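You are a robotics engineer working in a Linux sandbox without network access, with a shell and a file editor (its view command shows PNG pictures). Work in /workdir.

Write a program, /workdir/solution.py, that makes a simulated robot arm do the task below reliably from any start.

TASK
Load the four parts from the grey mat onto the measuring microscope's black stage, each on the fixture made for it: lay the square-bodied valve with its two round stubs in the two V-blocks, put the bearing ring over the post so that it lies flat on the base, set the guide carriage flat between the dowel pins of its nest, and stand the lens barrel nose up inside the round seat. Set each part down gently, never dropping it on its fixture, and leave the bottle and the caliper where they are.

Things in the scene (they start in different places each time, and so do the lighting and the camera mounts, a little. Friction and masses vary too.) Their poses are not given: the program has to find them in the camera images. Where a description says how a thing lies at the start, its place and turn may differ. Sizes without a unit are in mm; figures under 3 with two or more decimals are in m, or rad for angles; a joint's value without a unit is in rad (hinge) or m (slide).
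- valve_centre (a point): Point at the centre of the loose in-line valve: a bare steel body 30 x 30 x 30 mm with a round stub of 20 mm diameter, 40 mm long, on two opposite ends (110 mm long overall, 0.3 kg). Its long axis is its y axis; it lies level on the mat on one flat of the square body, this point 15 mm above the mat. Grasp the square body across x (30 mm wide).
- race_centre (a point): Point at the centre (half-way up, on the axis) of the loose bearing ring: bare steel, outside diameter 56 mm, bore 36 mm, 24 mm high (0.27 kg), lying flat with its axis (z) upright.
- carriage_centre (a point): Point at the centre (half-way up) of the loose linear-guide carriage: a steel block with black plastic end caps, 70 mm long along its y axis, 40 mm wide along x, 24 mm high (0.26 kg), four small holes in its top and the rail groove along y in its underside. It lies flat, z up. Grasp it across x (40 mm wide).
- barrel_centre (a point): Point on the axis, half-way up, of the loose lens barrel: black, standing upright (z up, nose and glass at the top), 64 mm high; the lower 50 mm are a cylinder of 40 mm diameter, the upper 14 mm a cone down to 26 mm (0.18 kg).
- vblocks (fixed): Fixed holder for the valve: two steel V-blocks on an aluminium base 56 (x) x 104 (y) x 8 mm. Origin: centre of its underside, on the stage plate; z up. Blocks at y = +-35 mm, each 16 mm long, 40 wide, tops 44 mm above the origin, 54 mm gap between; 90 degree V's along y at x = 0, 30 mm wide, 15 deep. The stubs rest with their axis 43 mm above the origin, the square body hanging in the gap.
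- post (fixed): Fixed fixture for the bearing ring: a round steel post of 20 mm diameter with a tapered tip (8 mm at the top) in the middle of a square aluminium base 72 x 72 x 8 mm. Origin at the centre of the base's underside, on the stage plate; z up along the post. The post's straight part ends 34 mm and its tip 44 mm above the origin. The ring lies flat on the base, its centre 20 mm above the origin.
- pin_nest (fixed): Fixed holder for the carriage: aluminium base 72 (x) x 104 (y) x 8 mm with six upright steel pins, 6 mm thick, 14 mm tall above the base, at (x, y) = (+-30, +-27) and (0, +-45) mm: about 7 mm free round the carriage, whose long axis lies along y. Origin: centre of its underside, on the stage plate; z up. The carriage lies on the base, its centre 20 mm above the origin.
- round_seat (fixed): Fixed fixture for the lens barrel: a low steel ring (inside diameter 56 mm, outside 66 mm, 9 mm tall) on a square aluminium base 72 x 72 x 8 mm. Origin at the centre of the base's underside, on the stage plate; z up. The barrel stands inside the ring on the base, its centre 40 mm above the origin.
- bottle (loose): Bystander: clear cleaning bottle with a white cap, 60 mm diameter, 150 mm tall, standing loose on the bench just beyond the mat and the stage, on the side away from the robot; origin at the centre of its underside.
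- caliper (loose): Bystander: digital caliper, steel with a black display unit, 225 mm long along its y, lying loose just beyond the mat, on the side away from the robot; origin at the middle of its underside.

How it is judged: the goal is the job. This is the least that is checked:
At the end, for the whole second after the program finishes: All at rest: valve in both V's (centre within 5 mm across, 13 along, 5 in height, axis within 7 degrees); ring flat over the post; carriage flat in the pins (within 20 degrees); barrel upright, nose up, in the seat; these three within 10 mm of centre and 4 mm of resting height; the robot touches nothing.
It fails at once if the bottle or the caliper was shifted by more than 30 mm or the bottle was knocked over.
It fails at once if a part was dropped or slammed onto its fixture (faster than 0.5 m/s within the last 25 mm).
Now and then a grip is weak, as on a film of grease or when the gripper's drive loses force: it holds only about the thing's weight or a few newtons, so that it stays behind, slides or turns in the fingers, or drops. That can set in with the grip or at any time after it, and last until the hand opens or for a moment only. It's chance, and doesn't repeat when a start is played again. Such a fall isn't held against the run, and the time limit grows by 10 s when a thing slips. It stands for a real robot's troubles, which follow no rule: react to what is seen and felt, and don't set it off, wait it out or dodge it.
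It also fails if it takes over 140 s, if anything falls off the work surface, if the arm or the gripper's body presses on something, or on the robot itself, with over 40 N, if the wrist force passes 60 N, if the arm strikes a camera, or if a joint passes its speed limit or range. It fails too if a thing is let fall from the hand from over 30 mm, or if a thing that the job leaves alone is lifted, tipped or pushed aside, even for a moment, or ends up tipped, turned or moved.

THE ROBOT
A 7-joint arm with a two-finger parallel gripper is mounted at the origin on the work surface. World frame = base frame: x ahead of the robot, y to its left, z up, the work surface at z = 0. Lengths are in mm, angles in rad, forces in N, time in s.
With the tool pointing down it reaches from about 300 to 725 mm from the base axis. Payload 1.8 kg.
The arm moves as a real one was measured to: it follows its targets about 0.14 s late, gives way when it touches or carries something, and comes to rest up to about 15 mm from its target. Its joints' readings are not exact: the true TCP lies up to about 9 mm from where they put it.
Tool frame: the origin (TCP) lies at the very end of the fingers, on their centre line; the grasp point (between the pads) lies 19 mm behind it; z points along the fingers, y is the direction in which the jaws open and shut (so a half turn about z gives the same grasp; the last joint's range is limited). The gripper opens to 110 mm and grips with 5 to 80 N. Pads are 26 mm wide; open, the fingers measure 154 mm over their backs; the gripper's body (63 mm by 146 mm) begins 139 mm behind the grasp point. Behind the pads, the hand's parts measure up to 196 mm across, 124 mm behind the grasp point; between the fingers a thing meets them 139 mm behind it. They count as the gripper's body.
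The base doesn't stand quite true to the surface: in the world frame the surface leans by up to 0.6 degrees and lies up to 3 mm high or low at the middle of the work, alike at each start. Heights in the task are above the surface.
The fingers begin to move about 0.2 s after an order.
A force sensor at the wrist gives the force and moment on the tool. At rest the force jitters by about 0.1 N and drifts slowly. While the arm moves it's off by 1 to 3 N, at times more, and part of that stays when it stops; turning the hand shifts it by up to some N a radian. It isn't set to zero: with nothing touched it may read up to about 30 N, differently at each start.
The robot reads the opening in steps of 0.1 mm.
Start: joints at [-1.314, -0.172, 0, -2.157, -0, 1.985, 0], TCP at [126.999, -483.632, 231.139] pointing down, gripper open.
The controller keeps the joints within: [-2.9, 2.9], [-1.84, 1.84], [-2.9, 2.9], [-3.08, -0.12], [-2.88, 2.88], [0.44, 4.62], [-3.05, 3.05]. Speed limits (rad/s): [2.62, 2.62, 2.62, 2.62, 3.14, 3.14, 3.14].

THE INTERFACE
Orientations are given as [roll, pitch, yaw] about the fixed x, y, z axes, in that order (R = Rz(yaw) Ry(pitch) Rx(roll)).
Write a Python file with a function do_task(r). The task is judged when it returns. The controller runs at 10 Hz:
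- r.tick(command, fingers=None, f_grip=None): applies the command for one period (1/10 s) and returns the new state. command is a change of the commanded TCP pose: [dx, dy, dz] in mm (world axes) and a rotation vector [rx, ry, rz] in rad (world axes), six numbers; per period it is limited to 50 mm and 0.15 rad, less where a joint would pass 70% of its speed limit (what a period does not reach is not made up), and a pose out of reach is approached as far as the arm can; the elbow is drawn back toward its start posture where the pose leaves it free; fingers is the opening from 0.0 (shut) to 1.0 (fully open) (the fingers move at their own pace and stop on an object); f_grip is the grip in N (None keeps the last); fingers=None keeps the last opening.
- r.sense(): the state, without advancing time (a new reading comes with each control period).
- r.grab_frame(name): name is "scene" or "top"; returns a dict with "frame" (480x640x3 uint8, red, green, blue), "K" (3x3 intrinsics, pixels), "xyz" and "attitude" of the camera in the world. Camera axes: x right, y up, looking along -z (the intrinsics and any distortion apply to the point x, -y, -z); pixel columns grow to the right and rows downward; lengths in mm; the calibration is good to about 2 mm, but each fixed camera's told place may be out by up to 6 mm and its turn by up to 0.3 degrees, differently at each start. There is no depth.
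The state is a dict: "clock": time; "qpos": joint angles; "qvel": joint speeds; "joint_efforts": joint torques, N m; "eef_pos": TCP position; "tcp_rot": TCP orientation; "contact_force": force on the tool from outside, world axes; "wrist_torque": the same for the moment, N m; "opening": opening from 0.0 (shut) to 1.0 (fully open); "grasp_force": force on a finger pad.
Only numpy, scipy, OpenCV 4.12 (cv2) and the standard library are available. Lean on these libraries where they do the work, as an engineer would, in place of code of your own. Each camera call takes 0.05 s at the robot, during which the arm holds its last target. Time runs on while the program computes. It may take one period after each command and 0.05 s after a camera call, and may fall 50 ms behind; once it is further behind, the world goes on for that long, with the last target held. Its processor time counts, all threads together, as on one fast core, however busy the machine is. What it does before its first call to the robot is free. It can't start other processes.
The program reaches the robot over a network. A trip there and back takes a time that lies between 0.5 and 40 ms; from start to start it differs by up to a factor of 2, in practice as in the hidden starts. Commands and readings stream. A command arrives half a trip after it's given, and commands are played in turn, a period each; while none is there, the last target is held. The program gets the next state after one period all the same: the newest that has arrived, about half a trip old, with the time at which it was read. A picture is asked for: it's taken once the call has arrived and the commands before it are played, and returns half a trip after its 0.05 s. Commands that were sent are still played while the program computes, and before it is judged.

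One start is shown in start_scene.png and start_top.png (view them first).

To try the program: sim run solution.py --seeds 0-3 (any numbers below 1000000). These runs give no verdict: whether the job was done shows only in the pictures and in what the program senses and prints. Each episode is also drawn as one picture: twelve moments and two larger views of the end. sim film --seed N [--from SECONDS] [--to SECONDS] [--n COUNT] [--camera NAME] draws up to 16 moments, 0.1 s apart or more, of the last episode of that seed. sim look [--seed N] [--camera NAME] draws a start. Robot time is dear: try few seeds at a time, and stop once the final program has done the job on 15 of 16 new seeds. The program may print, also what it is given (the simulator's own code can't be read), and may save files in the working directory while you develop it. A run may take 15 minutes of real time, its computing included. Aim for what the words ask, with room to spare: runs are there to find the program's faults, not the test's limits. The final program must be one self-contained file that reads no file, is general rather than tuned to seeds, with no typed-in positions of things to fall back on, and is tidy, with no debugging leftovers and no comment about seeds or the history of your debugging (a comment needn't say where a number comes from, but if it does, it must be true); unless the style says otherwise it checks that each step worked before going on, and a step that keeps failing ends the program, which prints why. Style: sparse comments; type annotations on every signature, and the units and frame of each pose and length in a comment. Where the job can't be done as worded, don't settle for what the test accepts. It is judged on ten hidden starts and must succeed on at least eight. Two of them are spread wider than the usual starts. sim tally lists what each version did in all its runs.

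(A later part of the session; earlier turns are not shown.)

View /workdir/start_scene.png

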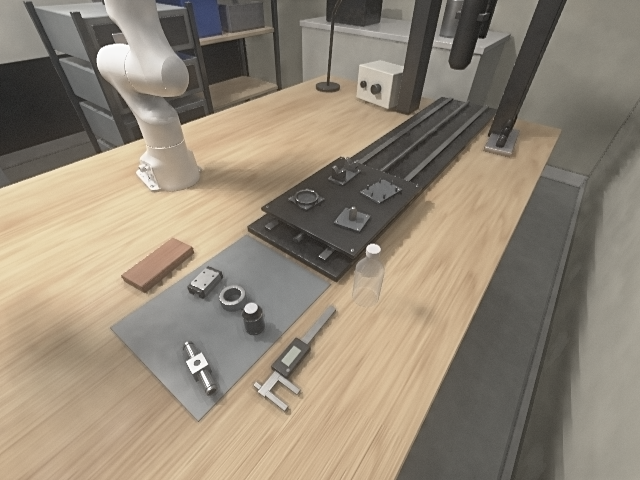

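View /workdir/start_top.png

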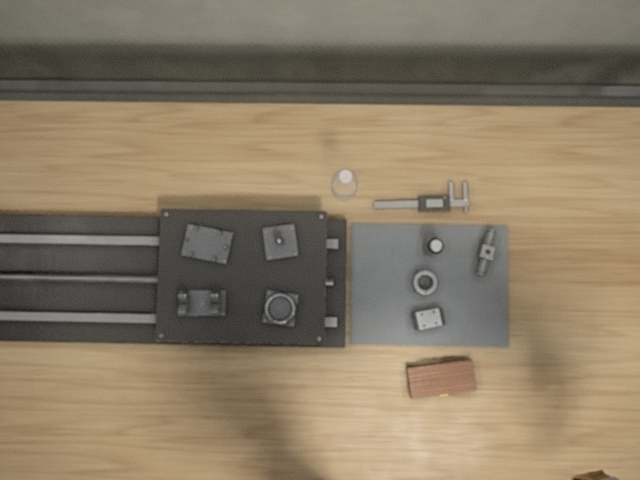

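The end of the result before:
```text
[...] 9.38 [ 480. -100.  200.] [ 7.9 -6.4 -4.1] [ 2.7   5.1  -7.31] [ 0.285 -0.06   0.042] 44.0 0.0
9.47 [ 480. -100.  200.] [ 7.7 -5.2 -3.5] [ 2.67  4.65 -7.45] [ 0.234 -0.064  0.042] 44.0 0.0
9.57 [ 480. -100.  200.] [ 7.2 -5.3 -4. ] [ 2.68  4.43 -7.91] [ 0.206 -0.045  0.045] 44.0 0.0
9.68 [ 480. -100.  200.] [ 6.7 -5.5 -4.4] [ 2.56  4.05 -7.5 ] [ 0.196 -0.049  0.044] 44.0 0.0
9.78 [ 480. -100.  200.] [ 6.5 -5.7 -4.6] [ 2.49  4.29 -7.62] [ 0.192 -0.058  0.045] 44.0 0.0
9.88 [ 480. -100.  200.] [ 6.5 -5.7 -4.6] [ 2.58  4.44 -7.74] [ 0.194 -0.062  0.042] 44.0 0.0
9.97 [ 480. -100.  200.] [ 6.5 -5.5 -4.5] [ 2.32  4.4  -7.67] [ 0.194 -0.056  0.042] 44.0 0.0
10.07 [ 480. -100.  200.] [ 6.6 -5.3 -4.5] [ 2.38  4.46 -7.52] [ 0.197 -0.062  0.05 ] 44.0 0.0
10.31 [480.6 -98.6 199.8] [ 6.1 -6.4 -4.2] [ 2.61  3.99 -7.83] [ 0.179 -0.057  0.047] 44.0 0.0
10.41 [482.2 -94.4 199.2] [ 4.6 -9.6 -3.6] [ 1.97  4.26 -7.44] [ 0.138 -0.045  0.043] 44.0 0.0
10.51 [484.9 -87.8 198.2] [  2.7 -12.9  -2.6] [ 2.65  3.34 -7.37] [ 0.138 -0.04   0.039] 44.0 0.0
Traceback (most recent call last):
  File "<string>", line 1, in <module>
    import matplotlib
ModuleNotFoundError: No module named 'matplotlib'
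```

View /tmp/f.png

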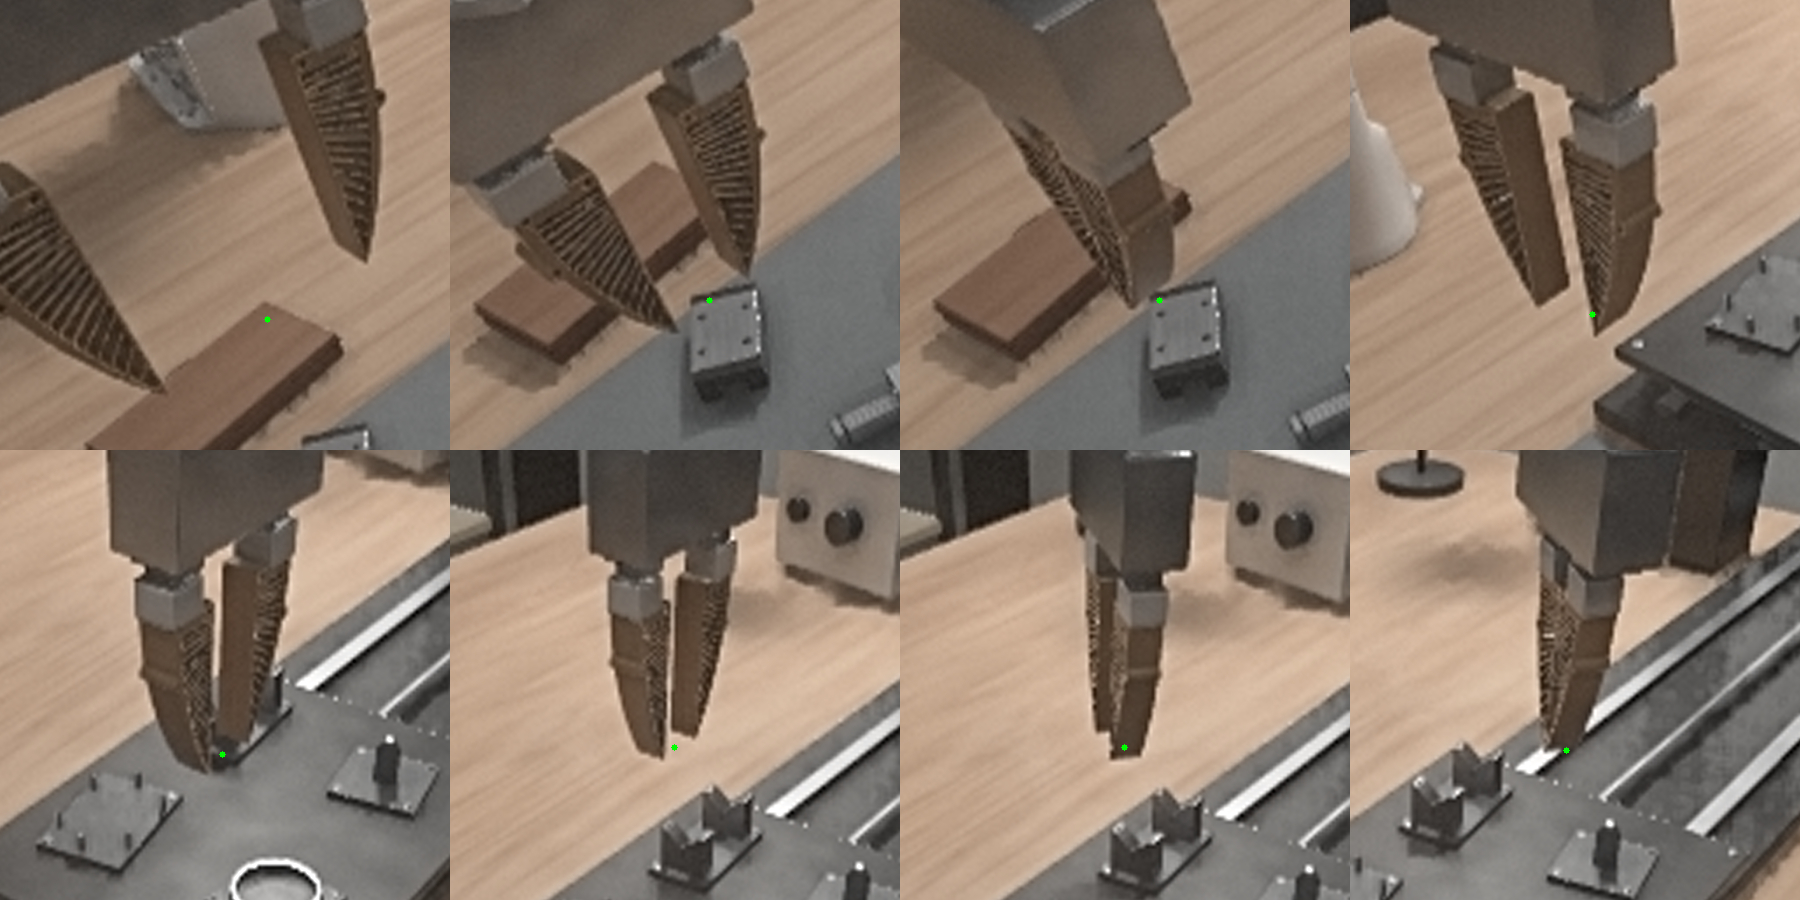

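```bash
cd /workdir; cat > dev/m.py <<'E'
import pickle,glob,cv2,numpy as np
from scipy.spatial.transform import Rotation as Ro
def ortho(fs,z,x0,x1,y0,y1,k):
    f=fs[0];R=Ro.from_euler('xyz',f['attitude']).as_matrix()
    X,Y=np.meshgrid(np.arange(x1,x0,-1/k),np.arange(y1,y0,-1/k),indexing='ij')
    c=(np.dstack([X,Y,X*0+z])-f['xyz'])@R*[1,-1,-1];u=c@f['K'].T;u=(u[...,:2]/u[...,2:]).astype('f4')
    im=cv2.remap(np.mean([f['frame'] for f in fs],0).astype('u1')[...,::-1].copy(),u,None,cv2.INTER_CUBIC)
    for x in range(x0,x1,50): cv2.putText(im,str(x),(0,int((x1-x)*k)),0,.4,(0,255,255)); im[min(int((x1-x)*k),im.shape[0]-1),::6]=(0,255,255)
    for y in range(y0,y1,50): cv2.putText(im,str(y),(int((y1-y)*k),10),0,.4,(0,255,255)); im[::6,min(int((y1-y)*k),im.shape[1]-1)]=(0,255,255)
    return im
d=pickle.load(open(sorted(glob.glob('data/g*'))[1],'rb'))
cv2.imwrite('/tmp/o.png',np.vstack([np.hstack([ortho(d[n],70,300,700,0,450,2),ortho(d[n],0,300,700,-450,0,2)]) for n in ('top','scene')]))
E
python3 dev/m.py
```

View /tmp/o.png

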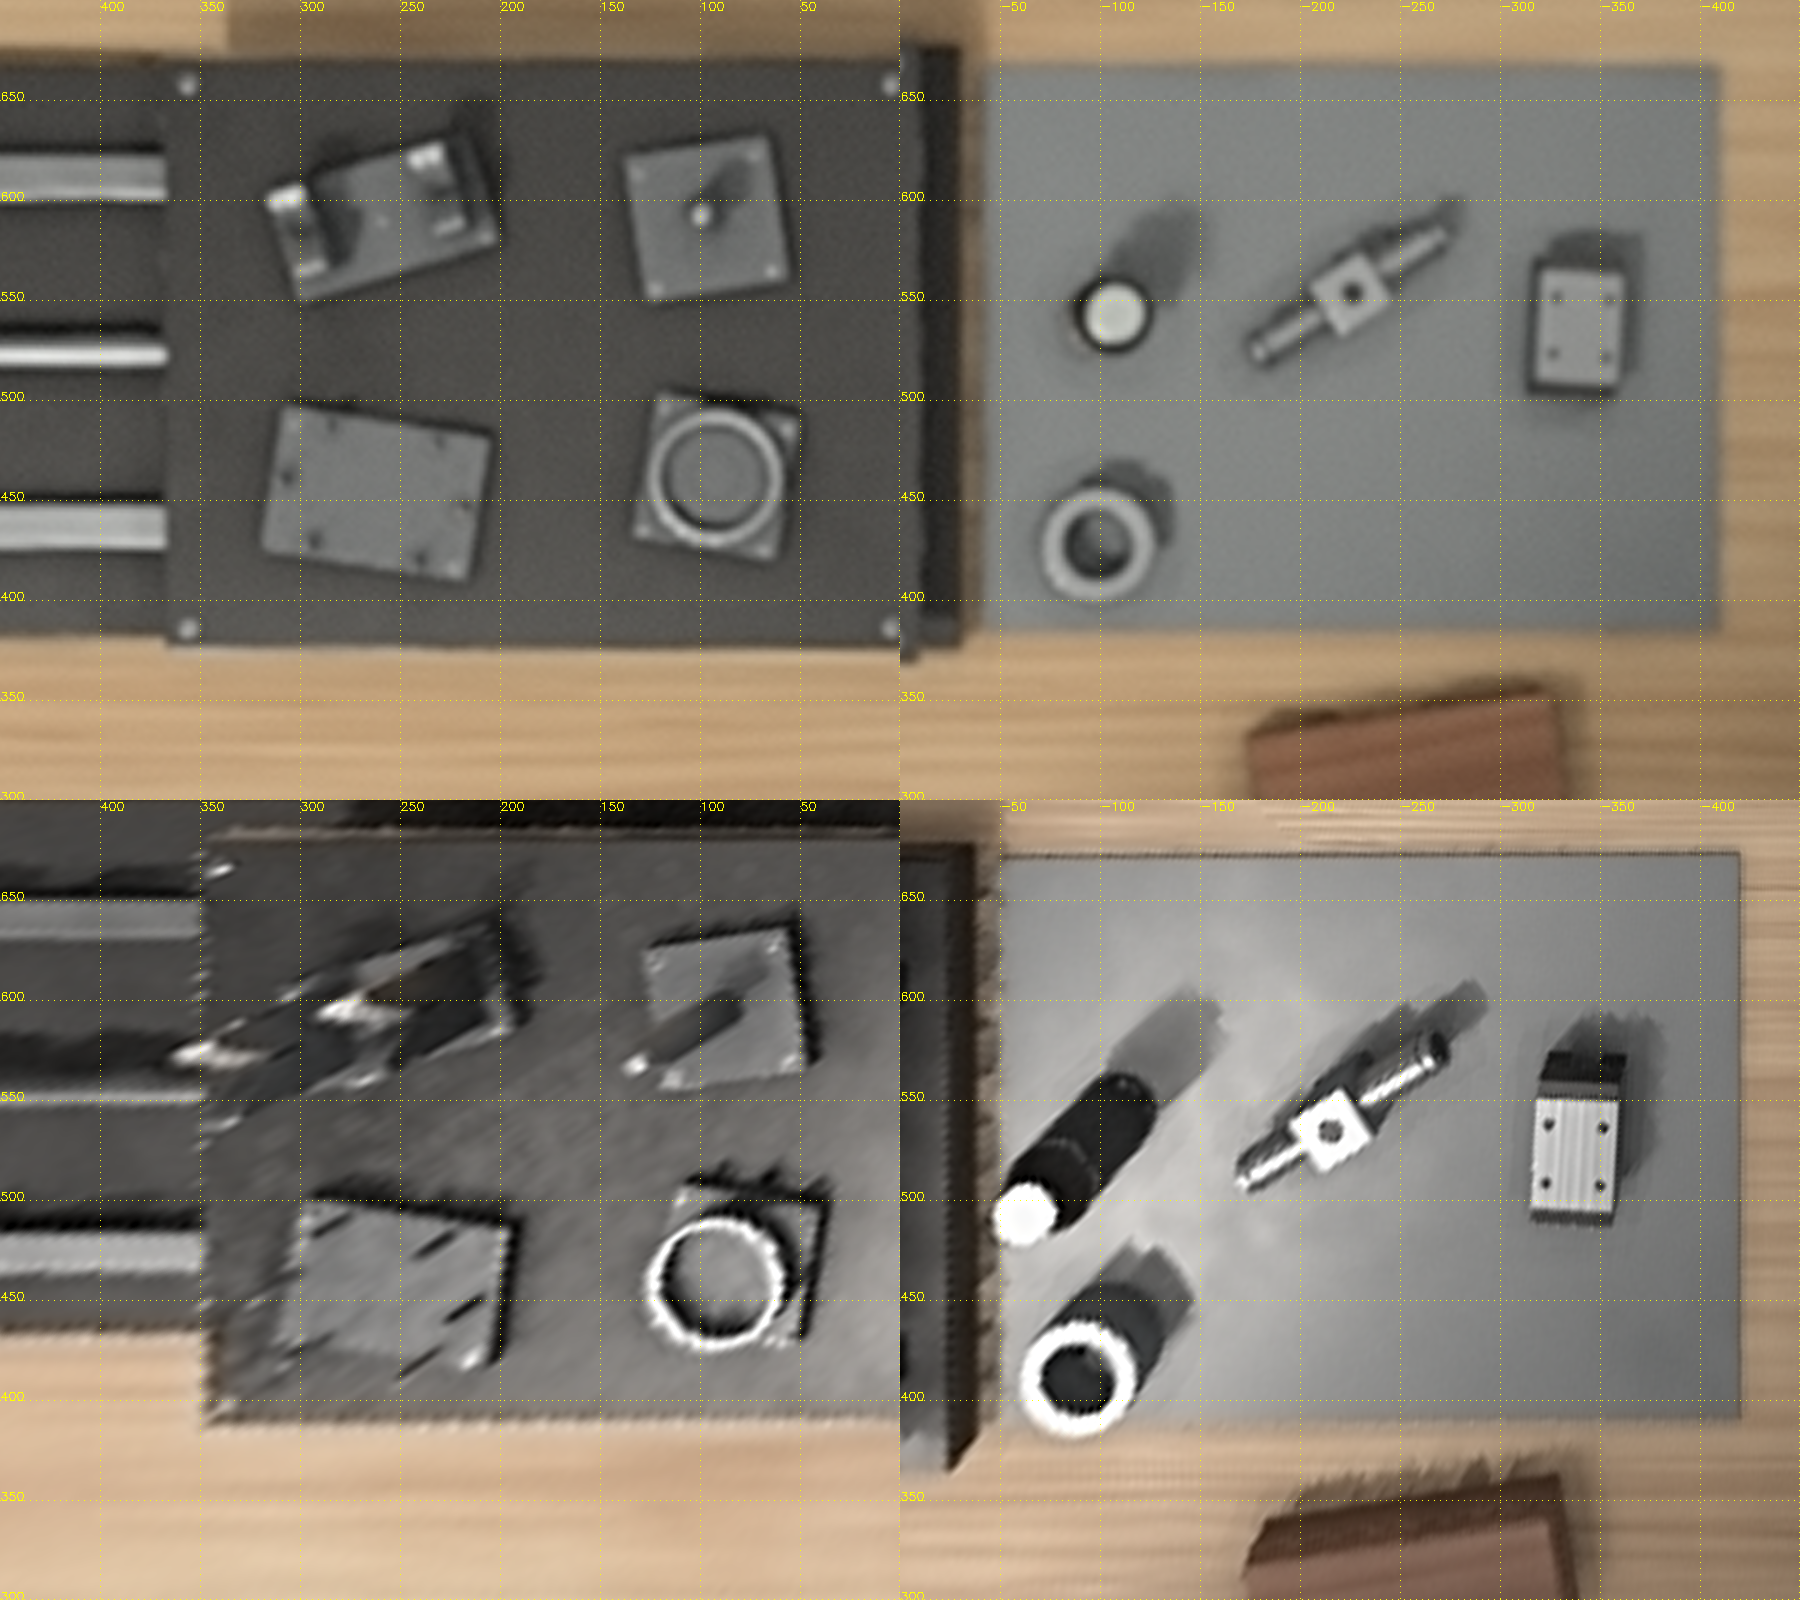

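```bash
cd /workdir; cat > dev/vis.py <<'E'
from __future__ import annotations
from dataclasses import dataclass, field, replace
import cv2
import numpy as np
from scipy.optimize import least_squares, minimize
from scipy.spatial import ConvexHull
from scipy.spatial.transform import Rotation as Rot
cv2.setNumThreads(1)
Array=np.ndarray

@dataclass
class Pose:
    p: Array
    R: Array
    def apply(self, pts): return pts @ self.R.T + self.p
    @property
    def yaw(self): return float(np.arctan2(self.R[1,0], self.R[0,0]))

def rz(a): return Rot.from_rotvec([0,0,a]).as_matrix()

def box(w,l,z0,z1,x=0.,y=0.):
    return np.array([[x+a*w/2,y+b*l/2,z] for a in (-1,1) for b in (-1,1) for z in (z0,z1)],float)
def lathe(profile,x=0.,y=0.,sides=24):
    a=np.arange(sides)*2*np.pi/sides
    return np.vstack([np.c_[x+r*np.cos(a),y+r*np.sin(a),np.full(sides,z)] for r,z in profile])
def cyl(r,z0,z1,x=0.,y=0.,sides=24): return lathe([(r,z0),(r,z1)],x,y,sides)

class Shape:
    def __init__(self,solids,step=3.):
        rows,planes=[],[]
        for v in solids:
            h=ConvexHull(v)
            planes.append(np.unique(h.equations.round(5),axis=0))
            for i,(tri,nb) in enumerate(zip(h.simplices,h.neighbors)):
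                for k,j in enumerate(nb):
                    n1,n2=h.equations[i,:3],h.equations[j,:3]
                    a,b=v[np.delete(tri,k)]
                    L=np.linalg.norm(b-a)
                    if j<i or n1@n2>.9999 or L<.5: continue
                    n=max(1,round(L/step))
                    rows+=[np.r_[a+(b-a)*(m+.5)/n,(b-a)/n,n1,n2] for m in range(n)]
        self.pts,self.seg,self.n1,self.n2=np.split(np.array(rows),4,axis=1)
        self.crease=(self.n1*self.n2).sum(1)<.85
        self.planes=np.vstack(planes); self.first=np.cumsum([0]+[len(p) for p in planes[:-1]])
        self.corners=np.vstack(solids)
    def hides(self,pts,eye):
        ray=eye-pts; ray/=np.linalg.norm(ray,axis=1,keepdims=True)
        gap=pts@self.planes[:,:3].T+self.planes[:,3]+.3
        rate=ray@self.planes[:,:3].T+1e-9
        t=-gap/rate
        enter=np.maximum.reduceat(np.where(rate<0,t,0),self.first,axis=1)
        leave=np.minimum.reduceat(np.where(rate>0,t,1e6),self.first,axis=1)
        return (np.maximum(enter,0)<leave).any(1)
    def visible(self,eye):
        ray=eye-self.pts
        f1,f2=(ray*self.n1).sum(1)>0,(ray*self.n2).sum(1)>0
        i=np.flatnonzero((f1!=f2)|(f1&self.crease))
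        return i[~self.hides(self.pts[i],eye)]

class View:
    def __init__(self,shots):
        f=shots[0]
        self.K=np.asarray(f['K']); self.told=Pose(np.asarray(f['xyz'],float),Rot.from_euler('xyz',f['attitude']).as_matrix()@np.diag([1.,-1,-1]))
        self.pose=self.told
        self.image=np.mean([s['frame'] for s in shots],axis=0,dtype=np.float32)
        im=cv2.GaussianBlur(np.log(self.image+40),(0,0),.6)
        gx,gy=(cv2.Scharr(im,-1,*d,scale=1/32) for d in ((1,0),(0,1)))
        c,s=(gx*gx-gy*gy).mean(2),(2*gx*gy).mean(2)
        m=np.sqrt(np.hypot(c,s))+1e-6
        k=m/(m+.06)/m**2
        self.field=np.dstack([c*k,s*k]).astype('f4')
    def project(self,pts):
        u=(pts-self.pose.p)@self.pose.R@self.K.T
        return u[...,:2]/u[...,2:]
    def lift(self,uv,z):
        ray=self.pose.R@np.linalg.solve(self.K,np.r_[uv,1.])
        return self.pose.p+ray*(z-self.pose.p[2])/ray[2]

class Outline:
    def __init__(self,shape,pose,view):
        i=shape.visible((view.pose.p-pose.p)@pose.R)
        self.view=view; self.pts=shape.pts[i]
        self.uv=view.project(pose.apply(self.pts))
        d=view.project(pose.apply(self.pts+shape.seg[i]))-self.uv
        L=np.hypot(*d.T)+1e-6
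        self.length=L.sum()
        self.w=np.c_[d[:,1]**2-d[:,0]**2,-2*d[:,0]*d[:,1]]/L[:,None]/L.sum()
    def score(self,pose):
        uv=self.view.project(pose.apply(self.pts)).astype('f4')
        return float((cv2.remap(self.view.field,uv[None],None,cv2.INTER_CUBIC)[0]*self.w).sum())
    def sweep(self,reach):
        "best pixel shift"
        px=np.round(self.uv).astype(int); lo=px.min(0); size=px.max(0)-lo+1
        t=np.zeros((size[1],size[0],2),'f4'); np.add.at(t,(px[:,1]-lo[1],px[:,0]-lo[0]),self.w)
        reach=np.asarray(reach,int)*np.ones(2,int)
        M=np.array([[1,0,reach[0]-lo[0]],[0,1,reach[1]-lo[1]]],float)
        roi=cv2.warpAffine(self.view.field,M,tuple(size+2*reach),flags=cv2.INTER_NEAREST)
        _,best,_,at=cv2.minMaxLoc(cv2.matchTemplate(roi,t,cv2.TM_CCORR))
        return best,np.array(at)-reach

def refine(shape,pose,views,dofs):
    outs=[Outline(shape,pose,v) for v in views]
    def moved(x):
        d=np.zeros(6); d[dofs]=x
        return Pose(pose.p+d[:3],cv2.Rodrigues(d[3:]/40)[0]@pose.R)
    def cost(x):
        q=moved(x); return -sum(o.score(q) for o in outs)/len(outs)
    n=len(dofs)
    r=minimize(cost,np.zeros(n),method='Nelder-Mead',options=dict(initial_simplex=np.vstack([np.zeros(n),1.5*np.eye(n)]),xatol=.1,fatol=1e-3))
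    return -r.fun,moved(r.x)

def search(shape,turns,z,lo,hi,view,tile=190):
    n=np.ceil((np.array(hi)-lo)/tile).astype(int); size=(np.array(hi)-lo)/n
    out=[]
    for ij in np.ndindex(*n):
        c=np.r_[lo+(np.array(ij)+.5)*size,z]; uv=view.project(c)
        reach=np.abs(view.project(c+box(*size,0,0))-uv).max(0)+1
        for R in turns:
            s,sh=Outline(shape,Pose(c,R),view).sweep(reach)
            out.append((s,Pose(view.lift(uv+sh,z),R)))
    return sorted(out,key=lambda t:-t[0])

ALONG_Y=Rot.from_rotvec([np.pi/2,0,0]).as_matrix()
def vblock(y):
    return [np.array([[s*x,y+d,z] for x,z in ((0,8),(20,8),(20,44),(15,44),(0,29)) for d in (-8,8)],float) for s in (-1,1)]
SH=dict(
 valve=Shape([box(30,30,-15,15),cyl(10,-55,55)@ALONG_Y.T,cyl(5,15,15.1,sides=16)]),
 ring=Shape([cyl(28,-12,12),cyl(18,12,12.1)]),
 carriage=Shape([box(40,52,-12,12),box(39,70,-11.5,11)]+[cyl(2.5,12,12.1,x,y,8) for x in (-13,13) for y in (-14,14)]),
 barrel=Shape([lathe([(20,-32),(20,18),(13,32)])]),
 vblocks=Shape([box(56,104,0,8)]+vblock(-35)+vblock(35)),
 post=Shape([box(72,72,0,8),lathe([(10,8),(10,34),(4,44)],sides=16)]),
 nest=Shape([box(72,104,0,8)]+[cyl(3,8,22,x,y,12) for x,y in ((30,27),(30,-27),(-30,27),(-30,-27),(0,45),(0,-45))]),
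 seat=Shape([box(72,72,0,8),cyl(33,8,17),cyl(28,17,17.1)]),
 mat=Shape([box(280,366,-.1,0)],6),
)
E
cat > dev/t1.py <<'E'
import sys; sys.path.insert(0,'dev')
from vis import *
import pickle,glob,time
np.set_printoptions(suppress=True,precision=2,linewidth=200)
def draw(im,v,sh,pose,k,col=(0,255,0)):
    for u in Outline(sh,pose,v).uv: im[int((u[1]+.5)*k)%im.shape[0],int((u[0]+.5)*k)%im.shape[1]]=col
ims=[]
for f in sorted(glob.glob('data/g*')):
    d=pickle.load(open(f,'rb')); t=time.process_time()
    top=View(d['top'][:2]); im=cv2.resize(top.image.astype('u1')[...,::-1].copy(),None,fx=2,fy=2)
    s,mat=search(SH['mat'],[rz(0)],2,np.array([400,-400]),[650,400],top,900)[0]
    s,mat=refine(SH['mat'],mat,[top],[0,1,5]); print(f,round(s,2),mat.p,round(mat.yaw,3),end=' ')
    draw(im,top,SH['mat'],mat,2)
    for n,z,sym in (('valve',17,180),('ring',14,1),('carriage',14,180),('barrel',34,1),('vblocks',65,180),('post',65,90),('nest',65,180),('seat',65,90)):
        lo,hi=(mat.p[:2]-[135,178],mat.p[:2]+[135,178]) if z<60 else (mat.p[:2]+[-130,220],mat.p[:2]+[130,750])
        c=search(SH[n],[rz(np.radians(a)) for a in range(0,sym,10)],z,lo,hi,top)
        other=[s for s,p in c if np.linalg.norm(p.p-c[0][1].p)>30]
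        s,p=refine(SH[n],c[0][1],[top],[0,1,5] if sym>1 else [0,1])
        print(f'{n[:4]} {c[0][0]:.2f}/{other[0]:.2f}>{s:.2f}',end=' '); draw(im,top,SH[n],p,2,(0,255,0) if n in('valve','ring','vblocks','post') else (0,0,255))
    print(round(time.process_time()-t,2)); ims.append(im[400:730,200:1080])
cv2.imwrite('/tmp/o.png',np.vstack([np.hstack(ims[i:i+2]) for i in range(0,12,2)]))
E
OMP_NUM_THREADS=1 python3 dev/t1.py
```

View /tmp/o.png

```text
data/g00_511965.pkl 0.38 [524.21 165.9    2.  ] 0.001 valv 0.22/0.20>0.22 ring 0.47/0.26>0.49 carr 0.31/0.30>0.35 barr 0.31/0.29>0.35 vblo 0.31/0.29>0.23 post 0.36/0.30>0.39 nest 0.39/0.36>0.39 seat 0.30/0.26>0.29 0.9
data/g01_494359.pkl 0.45 [ 526.56 -226.06    2.  ] -0.001 valv 0.38/0.16>0.41 ring 0.63/0.38>0.67 carr 0.39/0.24>0.46 barr 0.60/0.47>0.68 vblo 0.38/0.28>0.43 post 0.60/0.52>0.65 nest 0.46/0.38>0.50 seat 0.64/0.39>0.69 0.87
data/g02_505763.pkl 0.5 [ 535.82 -237.      2.  ] 0.006 valv 0.34/0.19>0.36 ring 0.60/0.36>0.63 carr 0.34/0.20>0.42 barr 0.52/0.46>0.53 vblo 0.35/0.31>0.37 post 0.58/0.43>0.64 nest 0.43/0.37>0.45 seat 0.58/0.34>0.64 0.87
data/g02_518788.pkl 0.47 [ 528.92 -239.42    2.  ] 0.003 valv 0.36/0.16>0.40 ring 0.59/0.37>0.63 carr 0.41/0.21>0.46 barr 0.57/0.44>0.62 vblo 0.43/0.31>0.46 post 0.56/0.48>0.65 nest 0.49/0.40>0.52 seat 0.61/0.34>0.69 0.87
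data/g04_504354.pkl 0.47 [ 526.27 -235.1     2.  ] -0.007 valv 0.30/0.18>0.37 ring 0.62/0.40>0.67 carr 0.41/0.24>0.44 barr 0.59/0.49>0.67 vblo 0.31/0.29>0.32 post 0.53/0.44>0.65 nest 0.43/0.40>0.38 seat 0.57/0.35>0.65 0.88
data/g05_495399.pkl 0.39 [512.68 144.2    2.  ] -0.003 valv 0.23/0.20>0.24 ring 0.42/0.25>0.44 carr 0.30/0.28>0.31 barr 0.29/0.27>0.31 vblo 0.29/0.27>0.31 post 0.37/0.32>0.37 nest 0.39/0.35>0.40 seat 0.31/0.29>0.32 0.91
data/g06_531509.pkl 0.34 [ 530.78 -241.58    2.  ] 0.004 valv 0.31/0.14>0.36 ring 0.63/0.27>0.65 carr 0.41/0.20>0.47 barr 0.52/0.23>0.60 vblo 0.42/0.29>0.49 post 0.53/0.45>0.64 nest 0.43/0.39>0.44 seat 0.62/0.34>0.69 0.91
data/g07_491231.pkl 0.35 [ 531.55 -238.69    2.  ] 0.001 valv 0.35/0.16>0.41 ring 0.63/0.31>0.66 carr 0.37/0.22>0.43 barr 0.52/0.45>0.53 vblo 0.31/0.28>0.46 post 0.59/0.49>0.64 nest 0.51/0.33>0.53 seat 0.59/0.35>0.66 0.9
data/g08_504702.pkl 0.43 [ 537.79 -232.71    2.  ] -0.008 valv 0.38/0.17>0.40 ring 0.65/0.35>0.68 carr 0.45/0.22>0.52 barr 0.62/0.52>0.65 vblo 0.38/0.30>0.45 post 0.58/0.43>0.60 nest 0.43/0.40>0.45 seat 0.63/0.35>0.67 0.88
data/g09_526331.pkl 0.4 [519.97 140.17   2.  ] -0.005 valv 0.27/0.25>0.28 ring 0.46/0.25>0.47 carr 0.31/0.29>0.34 barr 0.36/0.24>0.35 vblo 0.32/0.32>0.30 post 0.38/0.37>0.40 nest 0.41/0.39>0.42 seat 0.32/0.30>0.32 0.9
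data/g10_531116.pkl 0.43 [ 531.26 -233.5     2.  ] -0.007 valv 0.38/0.15>0.41 ring 0.66/0.36>0.68 carr 0.36/0.22>0.40 barr 0.56/0.47>0.60 vblo 0.32/0.30>0.38 post 0.57/0.38>0.62 nest 0.41/0.40>0.42 seat 0.57/0.39>0.62 0.89
data/g11_501270.pkl 0.4 [534.65 143.06   2.  ] 0.003 valv 0.44/0.40>0.42 ring 0.26/0.23>0.27 carr 0.30/0.29>0.29 barr 0.27/0.26>0.27 vblo 0.31/0.27>0.33 post 0.47/0.36>0.49 nest 0.41/0.39>0.54 seat 0.62/0.34>0.68 0.87
data/g12_513979.pkl 0.39 [543.95 148.35   2.  ] -0.007 valv 0.39/0.38>0.39 ring 0.48/0.21>0.50 carr 0.29/0.29>0.29 barr 0.35/0.26>0.38 vblo 0.36/0.33>0.45 post 0.39/0.34>0.40 nest 0.42/0.37>0.44 seat 0.32/0.28>0.33 0.87
data/g13_528614.pkl 0.41 [ 536.41 -232.47    2.  ] -0.003 valv 0.36/0.17>0.39 ring 0.71/0.35>0.72 carr 0.39/0.23>0.44 barr 0.63/0.56>0.66 vblo 0.35/0.33>0.36 post 0.49/0.39>0.56 nest 0.40/0.38>0.41 seat 0.60/0.31>0.65 0.87
data/g14_525525.pkl 0.38 [539.23 147.57   2.  ] 0.007 valv 0.23/0.22>0.27 ring 0.42/0.26>0.45 carr 0.30/0.30>0.35 barr 0.33/0.23>0.34 vblo 0.32/0.32>0.32 post 0.42/0.41>0.44 nest 0.43/0.43>0.45 seat 0.38/0.38>0.39 0.88
data/g15_501752.pkl 0.36 [541.2  146.43   2.  ] -0.0 valv 0.22/0.20>0.18 ring 0.49/0.24>0.51 carr 0.29/0.28>0.34 barr 0.29/0.21>0.31 vblo 0.31/0.24>0.32 post 0.40/0.34>0.43 nest 0.42/0.36>0.43 seat 0.34/0.30>0.35 0.87
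data/g16_505258.pkl 0.39 [537.86 140.33   2.  ] -0.001 valv 0.22/0.21>0.23 ring 0.46/0.27>0.49 carr 0.31/0.29>0.32 barr 0.31/0.29>0.31 vblo 0.33/0.27>0.35 post 0.41/0.33>0.43 nest 0.41/0.36>0.42 seat 0.33/0.29>0.33 0.89
data/g17_532417.pkl 0.41 [ 525.31 -230.33    2.  ] -0.0 valv 0.35/0.18>0.36 ring 0.53/0.36>0.57 carr 0.42/0.21>0.45 barr 0.56/0.41>0.59 vblo 0.33/0.31>0.34 post 0.51/0.44>0.55 nest 0.40/0.39>0.34 seat 0.60/0.32>0.64 0.9
```

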